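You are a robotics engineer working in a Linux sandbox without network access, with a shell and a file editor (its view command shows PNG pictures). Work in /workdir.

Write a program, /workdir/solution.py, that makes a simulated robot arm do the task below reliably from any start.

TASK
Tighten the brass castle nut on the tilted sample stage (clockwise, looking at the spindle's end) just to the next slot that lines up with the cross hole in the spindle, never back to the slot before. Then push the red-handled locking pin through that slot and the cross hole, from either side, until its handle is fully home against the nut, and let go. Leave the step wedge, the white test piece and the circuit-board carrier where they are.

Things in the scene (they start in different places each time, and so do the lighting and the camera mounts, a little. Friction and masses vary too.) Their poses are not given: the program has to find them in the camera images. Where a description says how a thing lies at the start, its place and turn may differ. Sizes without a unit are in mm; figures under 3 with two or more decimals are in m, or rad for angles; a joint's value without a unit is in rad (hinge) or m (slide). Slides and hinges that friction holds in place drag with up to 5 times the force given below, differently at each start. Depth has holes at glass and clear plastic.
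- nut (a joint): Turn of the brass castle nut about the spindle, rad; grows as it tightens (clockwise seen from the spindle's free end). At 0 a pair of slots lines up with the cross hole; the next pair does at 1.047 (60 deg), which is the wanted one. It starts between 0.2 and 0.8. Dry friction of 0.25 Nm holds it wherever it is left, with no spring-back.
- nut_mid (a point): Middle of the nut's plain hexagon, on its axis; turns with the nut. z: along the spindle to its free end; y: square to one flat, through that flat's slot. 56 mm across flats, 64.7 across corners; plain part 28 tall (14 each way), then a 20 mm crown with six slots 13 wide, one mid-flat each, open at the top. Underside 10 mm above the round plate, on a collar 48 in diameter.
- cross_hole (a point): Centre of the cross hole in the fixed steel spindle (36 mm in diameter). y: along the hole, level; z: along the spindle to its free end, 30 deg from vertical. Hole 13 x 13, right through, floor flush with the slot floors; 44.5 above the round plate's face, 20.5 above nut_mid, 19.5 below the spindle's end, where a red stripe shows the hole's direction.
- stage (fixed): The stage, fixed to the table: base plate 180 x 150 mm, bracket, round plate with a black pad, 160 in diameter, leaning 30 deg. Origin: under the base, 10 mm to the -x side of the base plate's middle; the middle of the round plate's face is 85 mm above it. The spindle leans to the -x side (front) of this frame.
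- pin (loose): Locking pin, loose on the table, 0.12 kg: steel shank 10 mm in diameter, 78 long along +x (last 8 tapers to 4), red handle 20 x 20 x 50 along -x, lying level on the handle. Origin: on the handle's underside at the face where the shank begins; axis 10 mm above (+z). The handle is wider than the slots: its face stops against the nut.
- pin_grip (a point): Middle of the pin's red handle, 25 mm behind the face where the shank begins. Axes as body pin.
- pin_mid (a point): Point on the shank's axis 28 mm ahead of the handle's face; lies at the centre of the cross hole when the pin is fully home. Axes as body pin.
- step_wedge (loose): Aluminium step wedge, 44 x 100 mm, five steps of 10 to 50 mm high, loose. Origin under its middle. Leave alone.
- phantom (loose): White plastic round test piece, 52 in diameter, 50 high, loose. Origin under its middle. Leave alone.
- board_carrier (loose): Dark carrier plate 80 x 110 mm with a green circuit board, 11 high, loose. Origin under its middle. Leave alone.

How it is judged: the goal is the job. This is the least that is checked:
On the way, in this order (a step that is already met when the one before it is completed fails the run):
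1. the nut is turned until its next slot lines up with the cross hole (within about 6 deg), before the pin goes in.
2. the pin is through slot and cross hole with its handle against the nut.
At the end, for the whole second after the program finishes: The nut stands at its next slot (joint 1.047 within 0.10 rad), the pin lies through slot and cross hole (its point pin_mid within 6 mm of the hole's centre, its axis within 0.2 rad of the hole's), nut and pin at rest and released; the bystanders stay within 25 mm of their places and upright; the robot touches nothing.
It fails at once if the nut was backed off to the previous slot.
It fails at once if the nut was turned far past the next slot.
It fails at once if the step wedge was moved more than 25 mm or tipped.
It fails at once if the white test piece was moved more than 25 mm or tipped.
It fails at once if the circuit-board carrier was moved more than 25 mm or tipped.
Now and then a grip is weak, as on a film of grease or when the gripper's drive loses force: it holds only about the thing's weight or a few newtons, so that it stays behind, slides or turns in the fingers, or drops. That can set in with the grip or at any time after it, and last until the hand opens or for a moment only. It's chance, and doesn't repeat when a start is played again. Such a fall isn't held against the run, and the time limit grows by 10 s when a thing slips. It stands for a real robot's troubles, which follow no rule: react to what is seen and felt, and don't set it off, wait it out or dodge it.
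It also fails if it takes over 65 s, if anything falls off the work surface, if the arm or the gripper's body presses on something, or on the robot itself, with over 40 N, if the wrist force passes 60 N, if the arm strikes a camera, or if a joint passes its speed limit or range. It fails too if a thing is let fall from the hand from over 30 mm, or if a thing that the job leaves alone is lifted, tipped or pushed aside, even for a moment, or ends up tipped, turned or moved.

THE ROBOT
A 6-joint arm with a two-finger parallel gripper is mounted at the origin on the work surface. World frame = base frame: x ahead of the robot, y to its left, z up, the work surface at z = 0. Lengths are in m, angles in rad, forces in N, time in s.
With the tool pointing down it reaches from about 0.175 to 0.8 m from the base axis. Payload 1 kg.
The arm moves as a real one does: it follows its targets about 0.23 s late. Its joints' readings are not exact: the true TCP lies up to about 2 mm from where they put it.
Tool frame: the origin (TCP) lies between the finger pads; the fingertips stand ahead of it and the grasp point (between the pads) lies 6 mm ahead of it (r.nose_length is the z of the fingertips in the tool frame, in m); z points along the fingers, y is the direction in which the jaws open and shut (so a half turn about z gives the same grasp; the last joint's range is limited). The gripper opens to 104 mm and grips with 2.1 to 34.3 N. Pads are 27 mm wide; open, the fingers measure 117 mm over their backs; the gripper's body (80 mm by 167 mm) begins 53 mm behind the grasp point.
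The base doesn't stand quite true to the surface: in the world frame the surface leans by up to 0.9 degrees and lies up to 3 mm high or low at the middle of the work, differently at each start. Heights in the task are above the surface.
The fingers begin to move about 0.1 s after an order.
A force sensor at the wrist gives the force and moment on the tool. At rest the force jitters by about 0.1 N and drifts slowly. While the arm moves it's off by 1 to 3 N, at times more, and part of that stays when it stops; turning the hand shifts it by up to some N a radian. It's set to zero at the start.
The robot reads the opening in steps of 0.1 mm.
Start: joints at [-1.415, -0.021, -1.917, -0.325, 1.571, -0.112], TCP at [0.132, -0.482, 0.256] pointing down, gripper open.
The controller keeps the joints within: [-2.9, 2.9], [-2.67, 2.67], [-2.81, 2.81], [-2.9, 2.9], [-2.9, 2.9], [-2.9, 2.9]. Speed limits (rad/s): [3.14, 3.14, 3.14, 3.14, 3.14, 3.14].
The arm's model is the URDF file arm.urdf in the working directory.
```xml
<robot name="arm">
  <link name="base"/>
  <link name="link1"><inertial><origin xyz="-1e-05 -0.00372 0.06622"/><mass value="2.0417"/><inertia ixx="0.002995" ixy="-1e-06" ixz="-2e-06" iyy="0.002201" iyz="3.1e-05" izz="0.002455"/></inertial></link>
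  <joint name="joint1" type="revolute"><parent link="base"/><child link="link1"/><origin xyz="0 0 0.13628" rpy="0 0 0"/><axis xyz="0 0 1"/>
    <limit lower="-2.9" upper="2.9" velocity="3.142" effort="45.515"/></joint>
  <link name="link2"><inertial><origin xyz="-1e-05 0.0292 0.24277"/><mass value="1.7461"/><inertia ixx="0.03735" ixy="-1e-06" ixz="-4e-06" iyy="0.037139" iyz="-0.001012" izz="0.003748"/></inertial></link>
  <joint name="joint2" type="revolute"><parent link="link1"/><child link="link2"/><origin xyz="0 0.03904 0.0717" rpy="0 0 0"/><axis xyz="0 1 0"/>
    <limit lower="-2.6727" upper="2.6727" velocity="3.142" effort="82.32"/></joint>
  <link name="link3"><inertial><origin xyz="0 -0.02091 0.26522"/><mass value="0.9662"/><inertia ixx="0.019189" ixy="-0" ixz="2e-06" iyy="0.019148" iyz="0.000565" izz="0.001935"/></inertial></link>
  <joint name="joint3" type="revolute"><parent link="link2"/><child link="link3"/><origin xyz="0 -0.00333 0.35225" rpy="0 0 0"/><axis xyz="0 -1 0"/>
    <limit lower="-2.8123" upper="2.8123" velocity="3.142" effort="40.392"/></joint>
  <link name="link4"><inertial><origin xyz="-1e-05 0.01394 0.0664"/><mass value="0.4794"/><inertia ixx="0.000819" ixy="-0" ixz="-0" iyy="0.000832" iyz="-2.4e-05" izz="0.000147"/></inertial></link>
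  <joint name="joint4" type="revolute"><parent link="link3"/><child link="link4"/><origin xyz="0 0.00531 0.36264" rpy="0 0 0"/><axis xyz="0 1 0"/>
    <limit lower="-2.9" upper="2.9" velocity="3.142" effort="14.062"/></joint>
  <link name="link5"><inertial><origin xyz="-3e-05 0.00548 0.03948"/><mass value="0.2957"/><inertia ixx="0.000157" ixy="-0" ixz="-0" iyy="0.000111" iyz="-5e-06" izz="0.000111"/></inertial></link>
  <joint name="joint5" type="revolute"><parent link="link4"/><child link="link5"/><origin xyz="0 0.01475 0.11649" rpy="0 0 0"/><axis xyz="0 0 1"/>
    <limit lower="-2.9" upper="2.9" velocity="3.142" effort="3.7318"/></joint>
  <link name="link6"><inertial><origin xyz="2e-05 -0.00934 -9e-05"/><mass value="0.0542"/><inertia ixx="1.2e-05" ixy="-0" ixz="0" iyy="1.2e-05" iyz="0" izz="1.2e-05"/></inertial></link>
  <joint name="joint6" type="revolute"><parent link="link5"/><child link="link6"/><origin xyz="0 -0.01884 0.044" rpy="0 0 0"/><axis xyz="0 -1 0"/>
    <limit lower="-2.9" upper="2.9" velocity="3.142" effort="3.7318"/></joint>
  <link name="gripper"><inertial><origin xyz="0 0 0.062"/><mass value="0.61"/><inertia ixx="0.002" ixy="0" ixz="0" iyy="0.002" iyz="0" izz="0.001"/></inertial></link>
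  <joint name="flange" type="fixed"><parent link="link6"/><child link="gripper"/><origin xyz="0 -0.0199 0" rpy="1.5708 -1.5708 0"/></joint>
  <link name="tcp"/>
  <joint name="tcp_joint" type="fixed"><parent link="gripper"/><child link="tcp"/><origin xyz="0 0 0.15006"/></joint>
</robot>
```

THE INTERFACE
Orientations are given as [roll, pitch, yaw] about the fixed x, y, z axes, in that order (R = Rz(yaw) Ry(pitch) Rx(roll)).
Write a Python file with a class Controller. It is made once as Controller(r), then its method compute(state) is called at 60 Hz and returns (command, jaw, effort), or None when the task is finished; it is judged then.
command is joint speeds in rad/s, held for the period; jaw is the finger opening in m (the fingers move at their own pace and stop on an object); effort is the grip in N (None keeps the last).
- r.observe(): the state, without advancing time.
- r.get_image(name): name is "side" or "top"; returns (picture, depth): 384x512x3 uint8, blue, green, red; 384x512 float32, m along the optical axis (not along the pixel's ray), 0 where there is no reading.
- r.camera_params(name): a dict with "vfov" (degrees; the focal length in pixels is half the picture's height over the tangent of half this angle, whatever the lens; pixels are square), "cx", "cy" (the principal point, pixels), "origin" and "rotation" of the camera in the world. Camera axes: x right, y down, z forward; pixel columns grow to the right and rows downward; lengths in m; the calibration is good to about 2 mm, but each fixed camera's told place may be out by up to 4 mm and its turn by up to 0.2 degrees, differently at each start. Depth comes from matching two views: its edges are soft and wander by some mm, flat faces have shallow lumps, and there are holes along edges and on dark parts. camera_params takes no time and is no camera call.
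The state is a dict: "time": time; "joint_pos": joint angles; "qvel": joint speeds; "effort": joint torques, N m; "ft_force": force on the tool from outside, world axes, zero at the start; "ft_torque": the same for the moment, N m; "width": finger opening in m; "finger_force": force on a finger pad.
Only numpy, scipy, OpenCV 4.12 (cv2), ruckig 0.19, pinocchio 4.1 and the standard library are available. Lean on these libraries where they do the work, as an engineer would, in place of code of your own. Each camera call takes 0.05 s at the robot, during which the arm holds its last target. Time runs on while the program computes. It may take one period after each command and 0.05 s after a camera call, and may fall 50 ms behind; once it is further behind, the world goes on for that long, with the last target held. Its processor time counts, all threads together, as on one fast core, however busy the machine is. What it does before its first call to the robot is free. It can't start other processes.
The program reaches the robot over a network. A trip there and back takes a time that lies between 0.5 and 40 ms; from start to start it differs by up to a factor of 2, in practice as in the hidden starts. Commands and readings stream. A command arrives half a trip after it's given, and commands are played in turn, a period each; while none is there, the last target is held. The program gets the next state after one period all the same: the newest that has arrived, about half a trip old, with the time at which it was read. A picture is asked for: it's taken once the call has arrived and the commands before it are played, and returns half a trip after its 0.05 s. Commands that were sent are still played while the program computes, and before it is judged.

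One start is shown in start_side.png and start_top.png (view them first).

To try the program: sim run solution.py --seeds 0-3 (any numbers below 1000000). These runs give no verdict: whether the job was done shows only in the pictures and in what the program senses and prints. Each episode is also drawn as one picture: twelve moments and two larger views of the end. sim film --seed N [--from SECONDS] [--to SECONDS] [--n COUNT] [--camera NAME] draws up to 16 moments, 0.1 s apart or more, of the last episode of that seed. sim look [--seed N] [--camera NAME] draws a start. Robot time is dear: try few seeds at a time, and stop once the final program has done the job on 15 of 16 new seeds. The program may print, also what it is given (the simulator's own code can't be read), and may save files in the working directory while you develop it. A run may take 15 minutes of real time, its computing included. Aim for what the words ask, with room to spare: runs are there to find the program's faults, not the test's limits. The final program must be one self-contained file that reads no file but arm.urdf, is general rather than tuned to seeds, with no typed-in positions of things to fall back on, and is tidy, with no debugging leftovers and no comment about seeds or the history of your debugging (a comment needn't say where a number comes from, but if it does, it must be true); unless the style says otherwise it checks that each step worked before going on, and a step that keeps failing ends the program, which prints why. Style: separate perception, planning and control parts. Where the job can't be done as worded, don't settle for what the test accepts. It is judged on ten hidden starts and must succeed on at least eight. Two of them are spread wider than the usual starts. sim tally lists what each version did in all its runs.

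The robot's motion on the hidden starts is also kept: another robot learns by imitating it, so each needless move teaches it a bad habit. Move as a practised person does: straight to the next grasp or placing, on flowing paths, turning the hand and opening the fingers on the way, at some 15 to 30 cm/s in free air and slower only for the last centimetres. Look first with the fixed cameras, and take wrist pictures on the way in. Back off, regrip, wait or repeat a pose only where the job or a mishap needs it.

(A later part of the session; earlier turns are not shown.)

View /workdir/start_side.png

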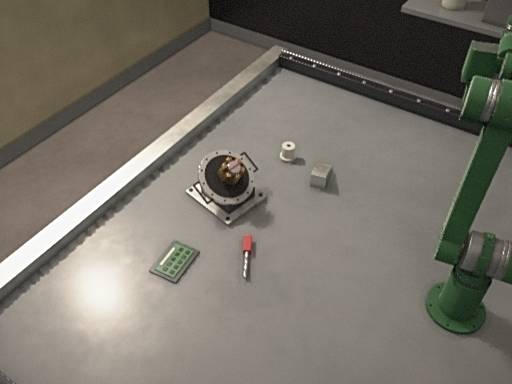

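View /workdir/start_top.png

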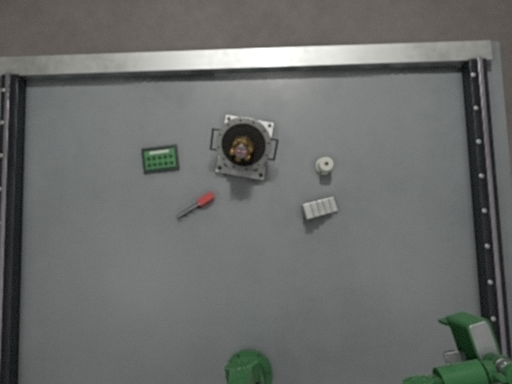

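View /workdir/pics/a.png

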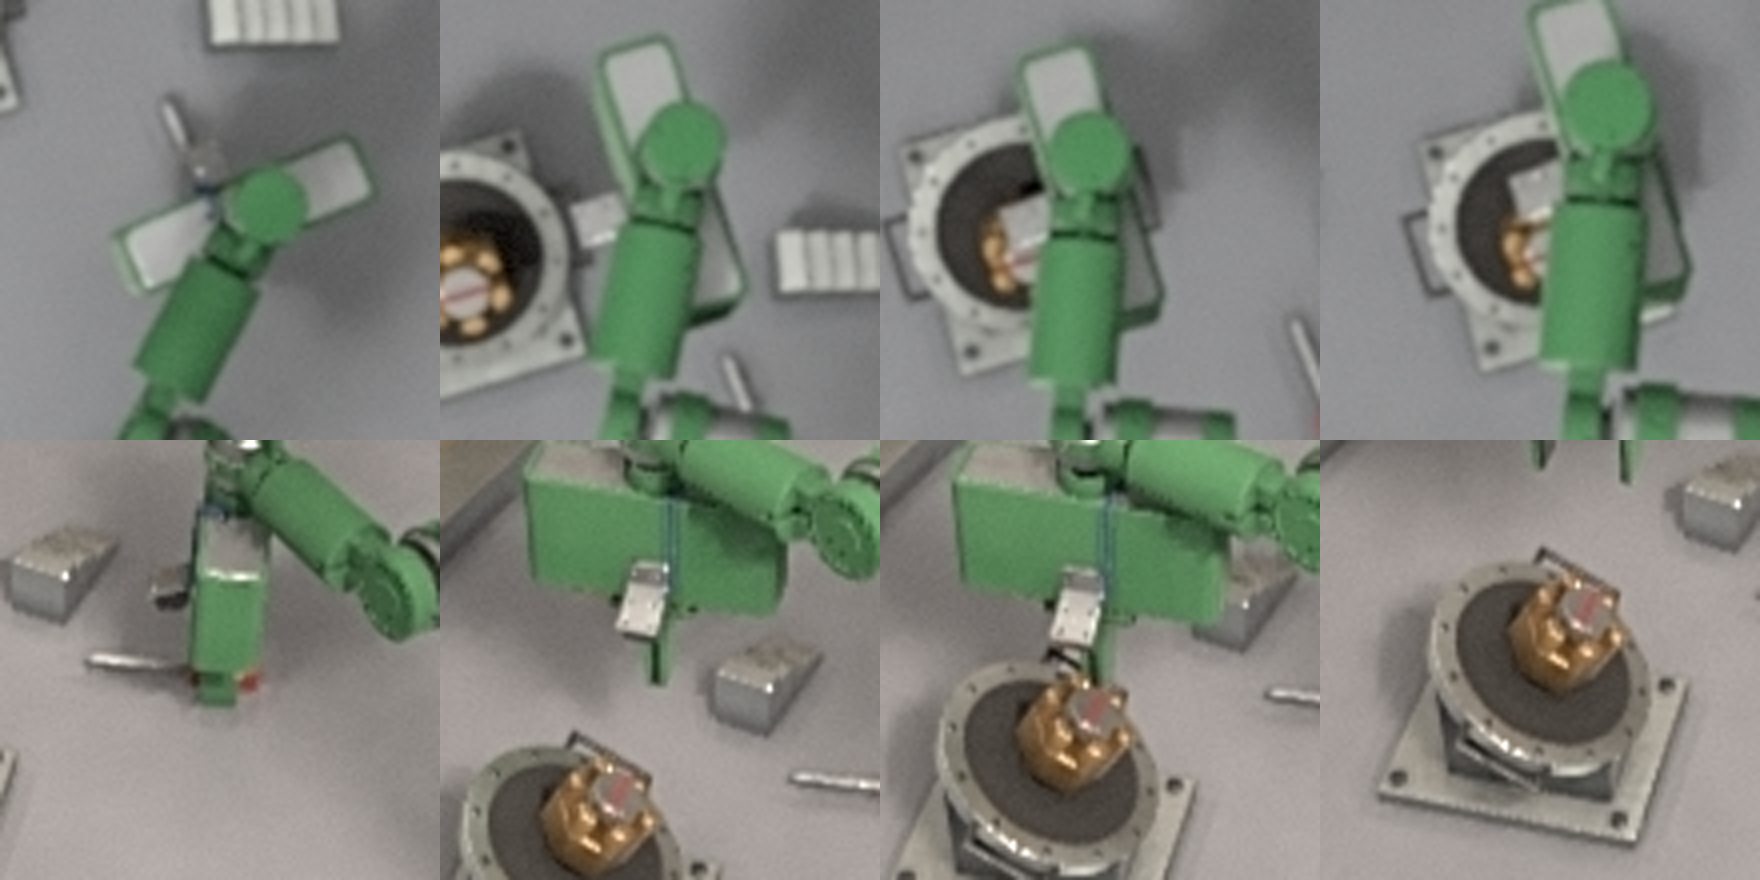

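```bash
cd /workdir; cat > dev/plot.py <<'E'
import numpy as np,cv2
def plot(panels,t,path='pics/a.png',W=1700,H=200,marks=()):
    out=[];col=[(0,0,220),(0,150,0),(220,0,0),(0,160,220),(200,0,200),(120,120,0)]
    for name,Y,*lim in panels:
        Y=np.array(Y,float).reshape(len(t),-1);im=np.full((H,W,3),255,'u1');lo,hi=lim[0] if lim else (np.nanmin(Y),np.nanmax(Y)+1e-9)
        X=(60+(t-t[0])/(t[-1]-t[0])*(W-70)).astype(int);f=lambda y:np.clip(H-10-(y-lo)/(hi-lo)*(H-20),0,H).astype(int)
        for y in list(np.linspace(lo,hi,5)):
            cv2.line(im,(60,int(f(y))),(W,int(f(y))),(215,)*3);cv2.putText(im,'%.3g'%y,(0,int(f(y))+4),0,.4,(0,0,0))
        for s in range(int(t[0])+1,int(t[-1])+1):
            x=int(np.interp(s,t,X));cv2.line(im,(x,0),(x,H),(225,)*3);cv2.putText(im,str(s),(x,H-1),0,.35,(0,0,0))
        for k in range(Y.shape[1]):cv2.polylines(im,[np.c_[X,f(Y[:,k])].astype('i4')],False,col[k%6],1,cv2.LINE_AA)
        cv2.putText(im,name,(70,15),0,.5,(0,0,0));out.append(im)
    cv2.imwrite(path,np.vstack(out))
E
cat > dev/l2.py <<'E'
import pickle,sys,numpy as np
sys.path.insert(0,'dev');from plot import plot
from scipy.signal import lfilter
from scipy.optimize import least_squares
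D=pickle.load(open('dev/exp.pkl','rb'));L=D['log']
t=np.array([l[3]['time'] for l in L]);Q=np.array([l[2] for l in L]);M=np.array([l[3]['joint_pos'] for l in L]);free=(t<4.3)|(t>11.5)
print(t[:8],np.unique(np.diff(t).round(3),return_counts=True))
def model(x):
    n=np.arange(len(t));Y=np.array([np.interp(n-x[0]*60,n,q) for q in Q.T]).T-Q[0]
    for tau in x[1:]:
        a=1/(1+tau*60);Y=lfilter([a],[1,a-1],Y,axis=0)
    return Y+Q[0]
def res(x):
    e=(M-model(x))[free];return (e-e.mean(0)).ravel()
for x0 in([.1,.1],[.1,.06,.05]):
    r=least_squares(res,x0,loss='soft_l1',f_scale=.002);print(r.x,r.fun.std())
E=(M-model(r.x))*1e3;V=np.gradient(model(r.x),axis=0)*60
plot([('j%d err mrad, vel*10'%(j+1),np.c_[E[:,j],V[:,j]*10],(-12,12)) for j in range(6)],t)
E
python3 dev/l2.py
```

View /workdir/pics/a.png

```text
[0.     0.2    0.2167 0.2333 0.25   0.2667 0.2833 0.3   ] (array([0.017, 0.142, 0.2  ]), array([1432,    3,    1]))
[0.12129114 0.12828105] 0.0013624317794368442
[0.07403821 0.08730641 0.08731789] 0.0012798951036746885
```

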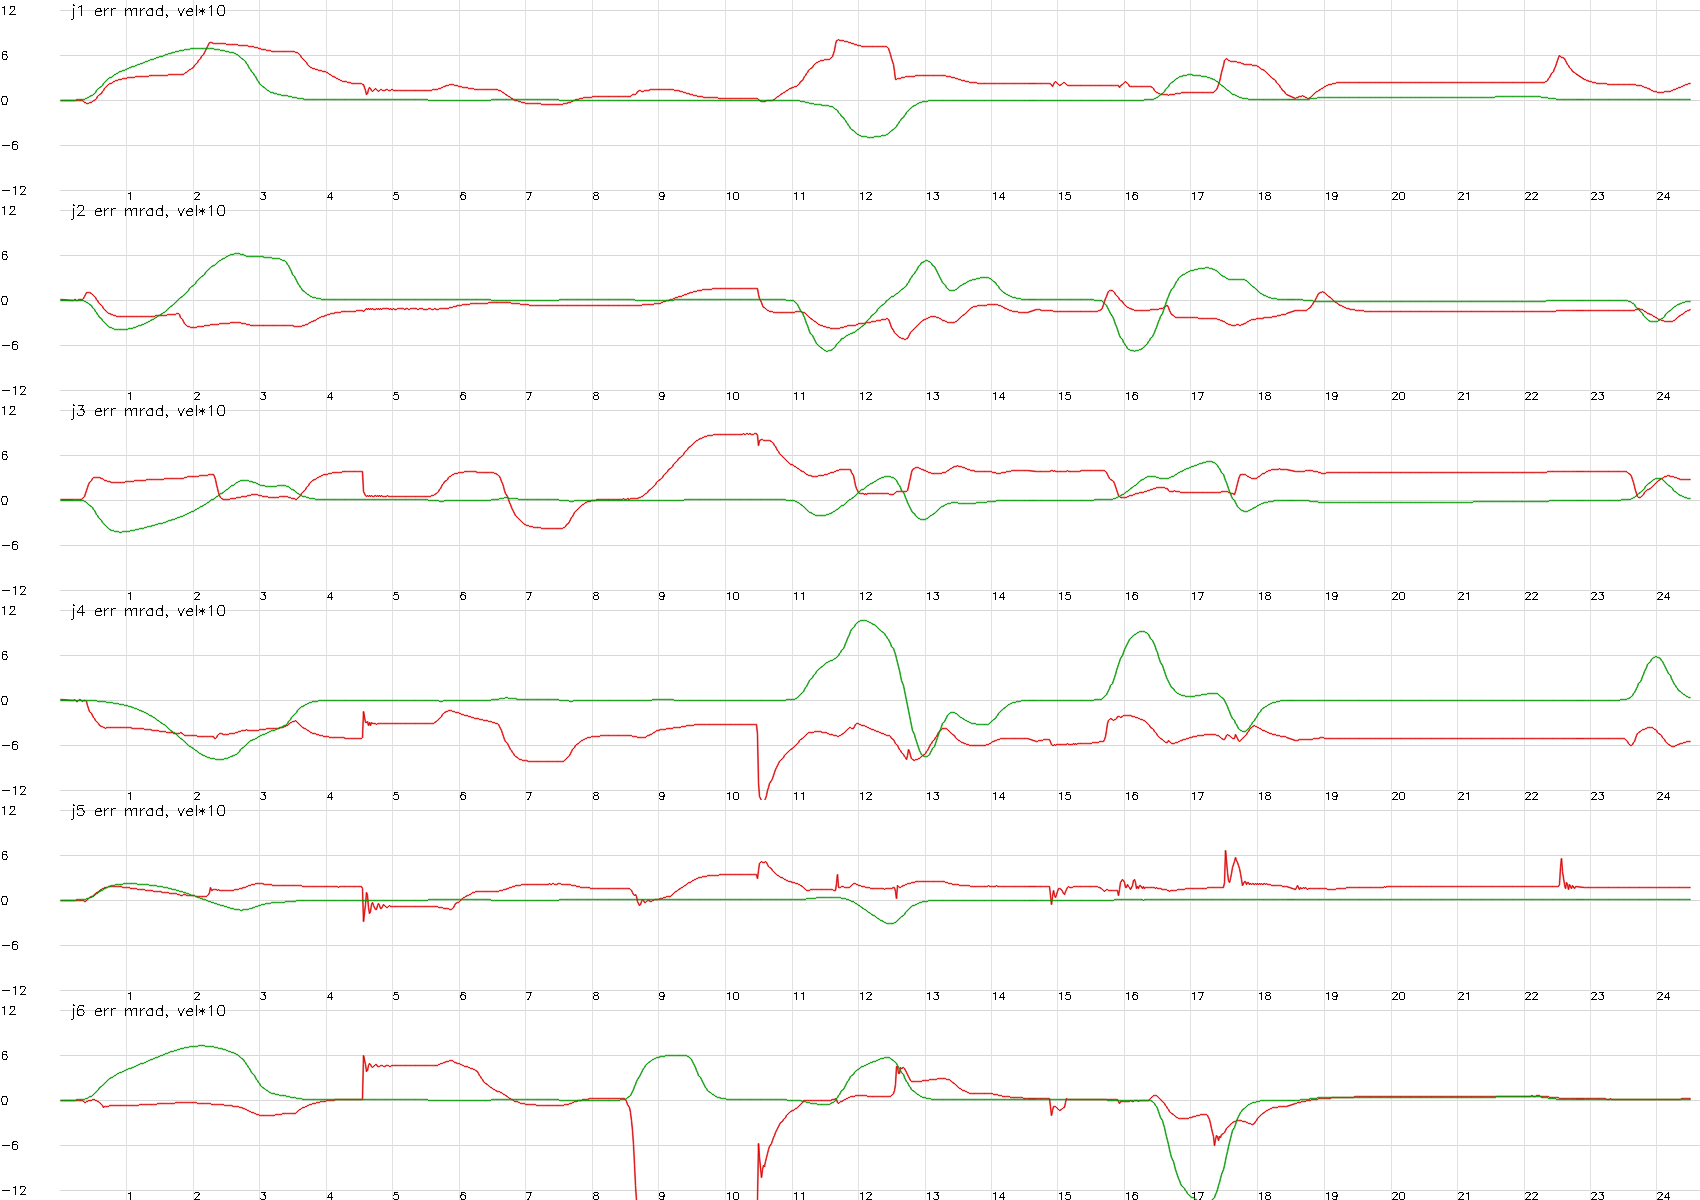

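```bash
cd /workdir; time (for s in $(seq 100 135); do sim look --seed $s --camera top >/dev/null; done); ls pics | head -5; python3 - <<'E'
import cv2,numpy as np,glob
f=sorted(glob.glob('pics/look_1[0-9][0-9]*'));I=[cv2.imread(x)[90:310,100:420] for x in f]
cv2.imwrite('pics/a.png',np.vstack([np.hstack(I[i:i+6]) for i in range(0,36,6)]))
E
rm pics/look_1*
```

View /workdir/pics/a.png

```text
a.png
b.png
c.png
film_10_1.png
look_1.png

real	0m38.858s
user	0m0.828s
sys	0m0.255s
Traceback (most recent call last):
  File "<stdin>", line 3, in <module>
ValueError: need at least one array to concatenate
```

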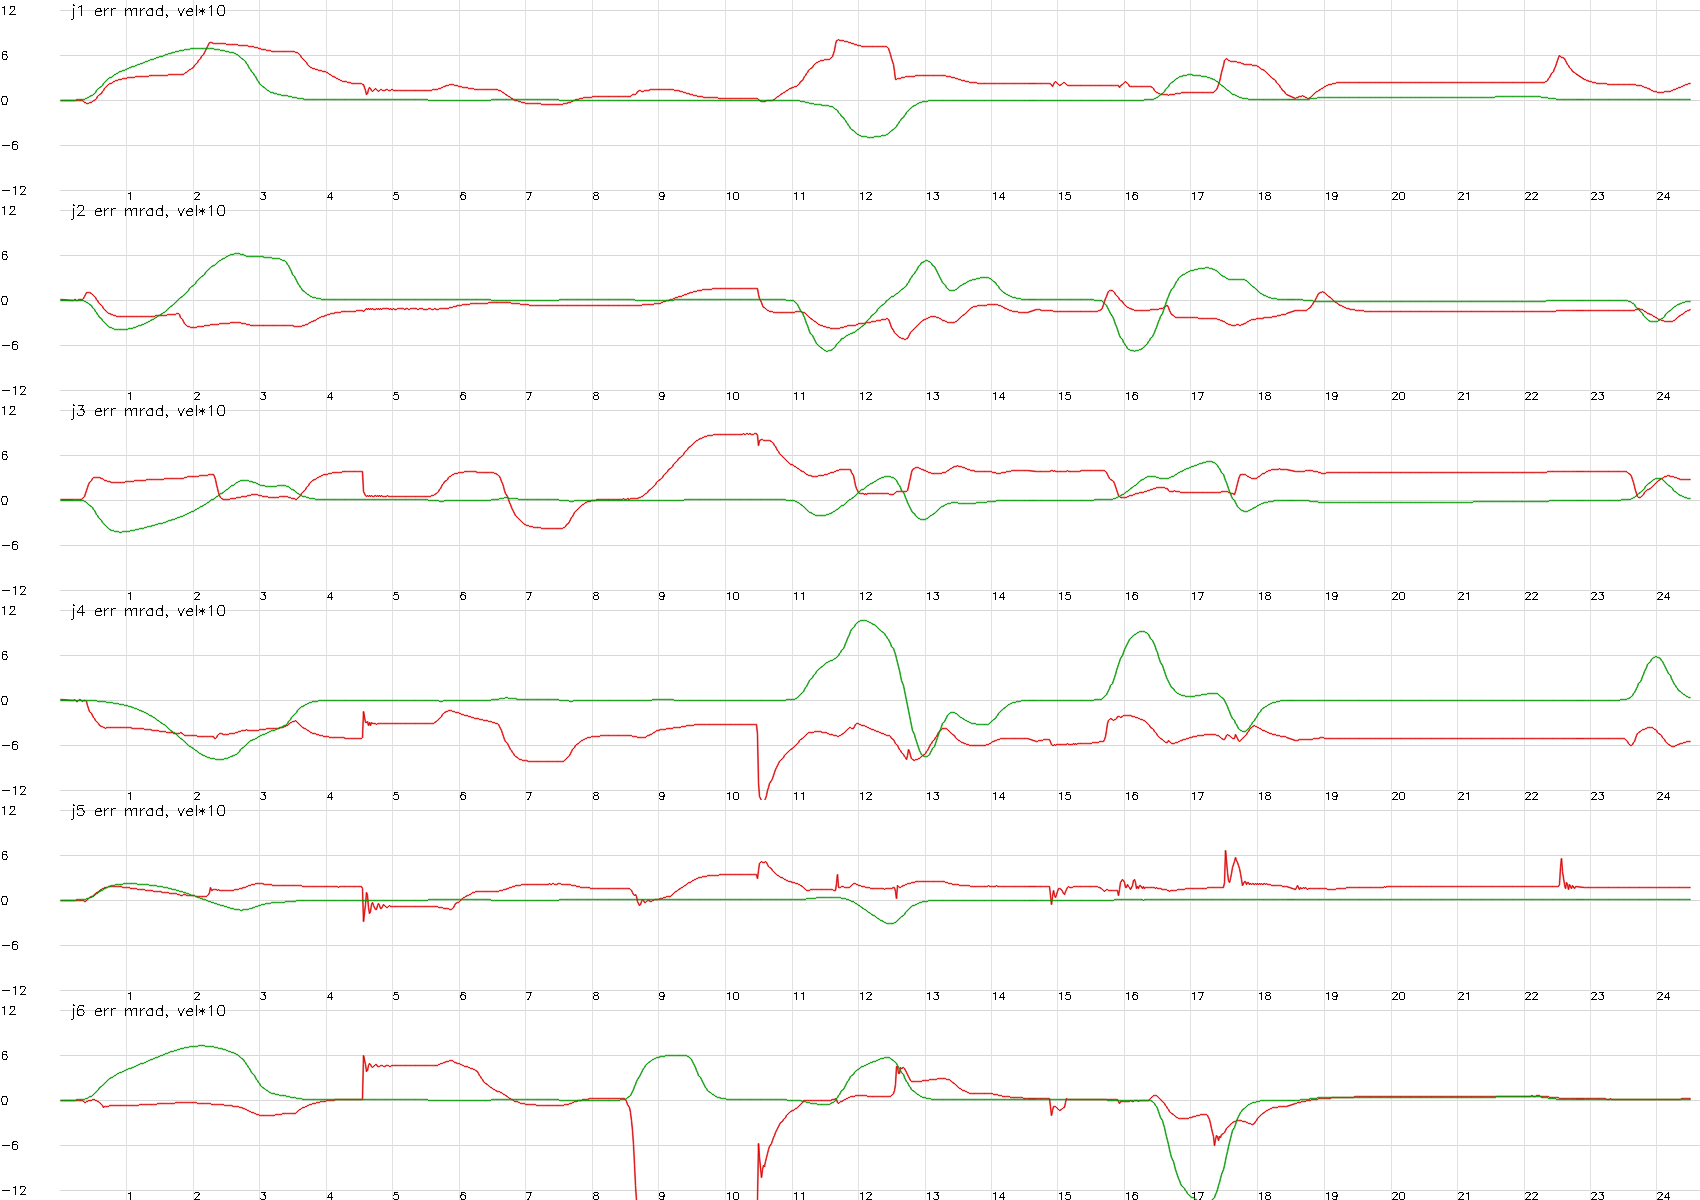

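```bash
cd /workdir; mkdir -p dev/looks; for s in $(seq 100 129); do f=$(sim look --seed $s --camera top | awk '{print $2}'); mv $f dev/looks/$s.png; done; ls pics; python3 - <<'E'
import cv2,numpy as np,glob
f=sorted(glob.glob('dev/looks/*'));I=[cv2.imread(x)[90:310,100:420] for x in f]
cv2.imwrite('pics/a.png',np.vstack([np.hstack(I[i:i+6]) for i in range(0,30,6)]))
E
rm -f pics/look_*
```

View /workdir/pics/a.png

```text
a.png
b.png
c.png
film_10_1.png
look_20.png
look_21.png
look_22.png
look_23.png
look_24.png
look_25.png
look_26.png
look_27.png
look_28.png
look_29.png
look_3.png
look_30.png
look_31.png
look_32.png
look_33.png
look_34.png
look_35.png
look_36.png
look_37.png
look_38.png
look_4.png
look_5.png
look_6.png
look_7.png
look_8.png
look_9.png
```

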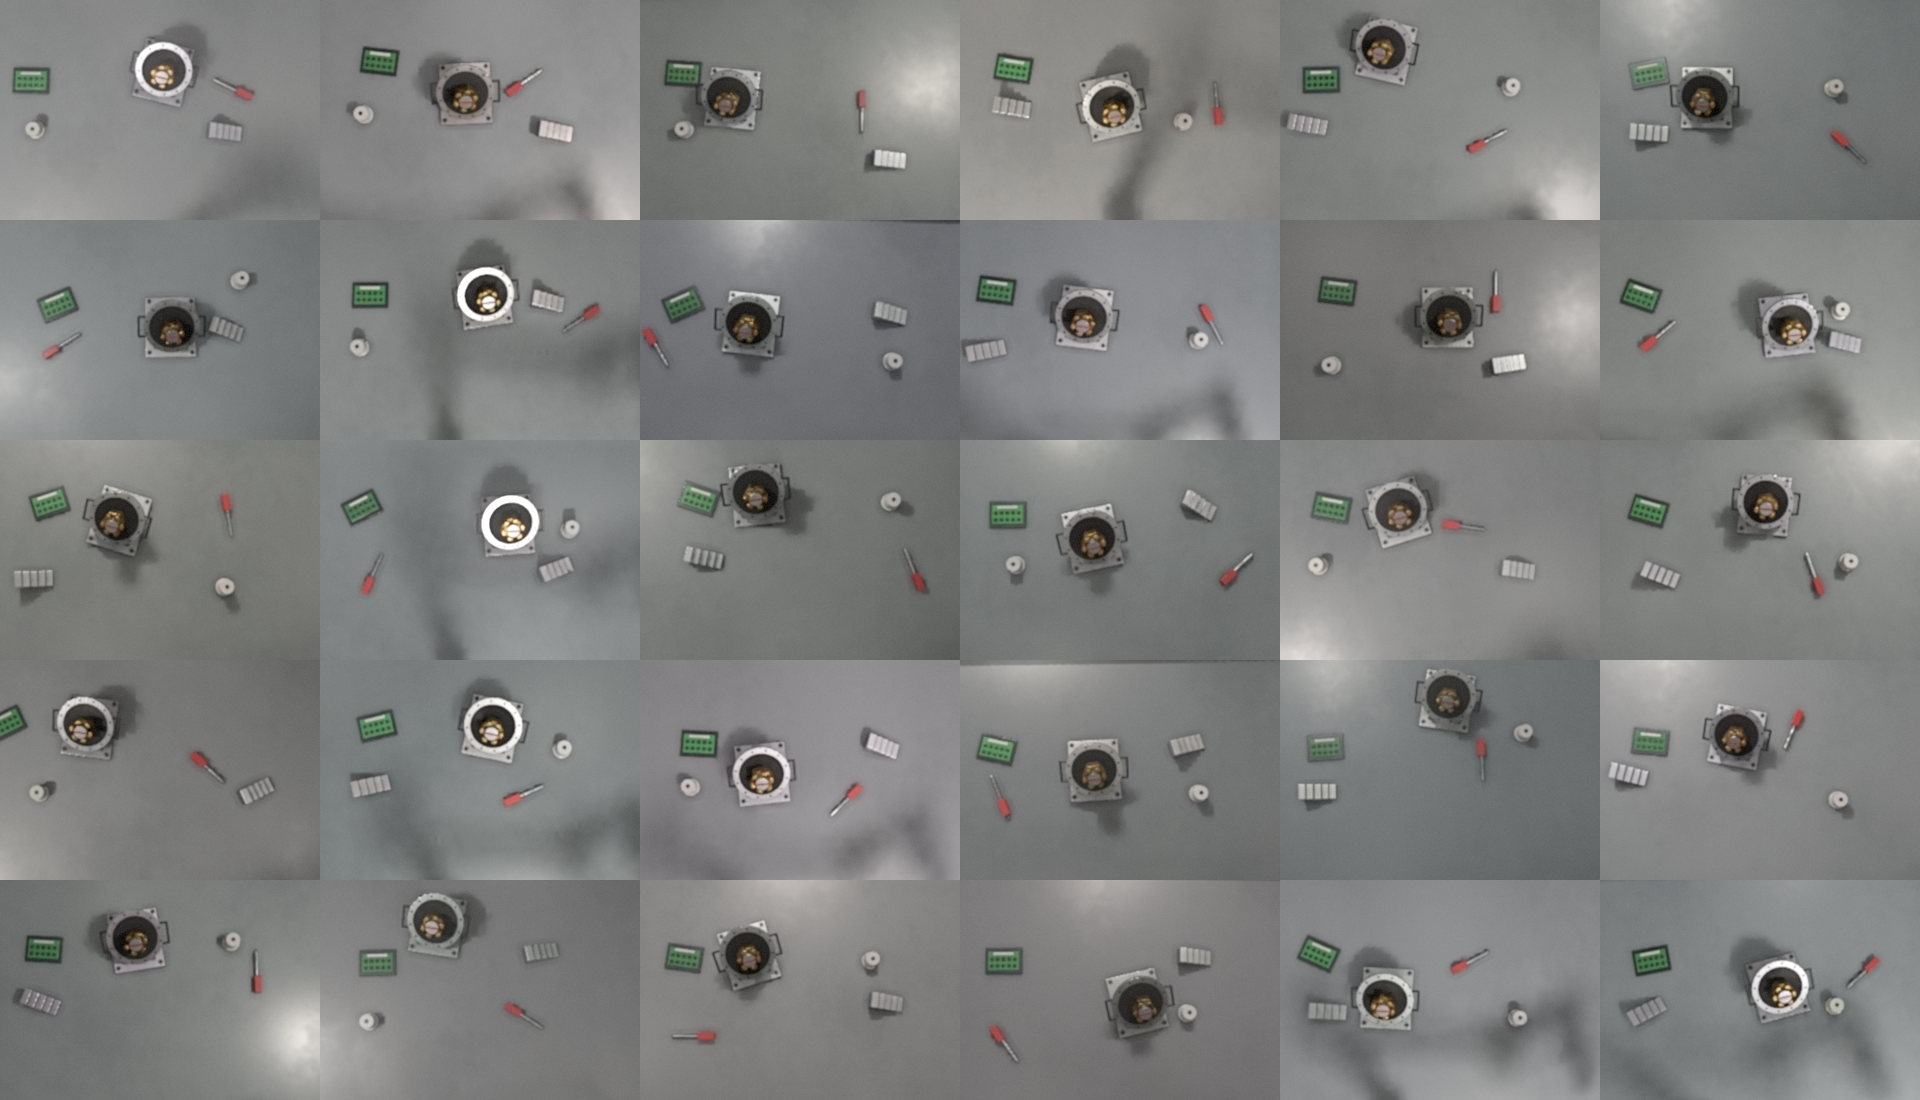

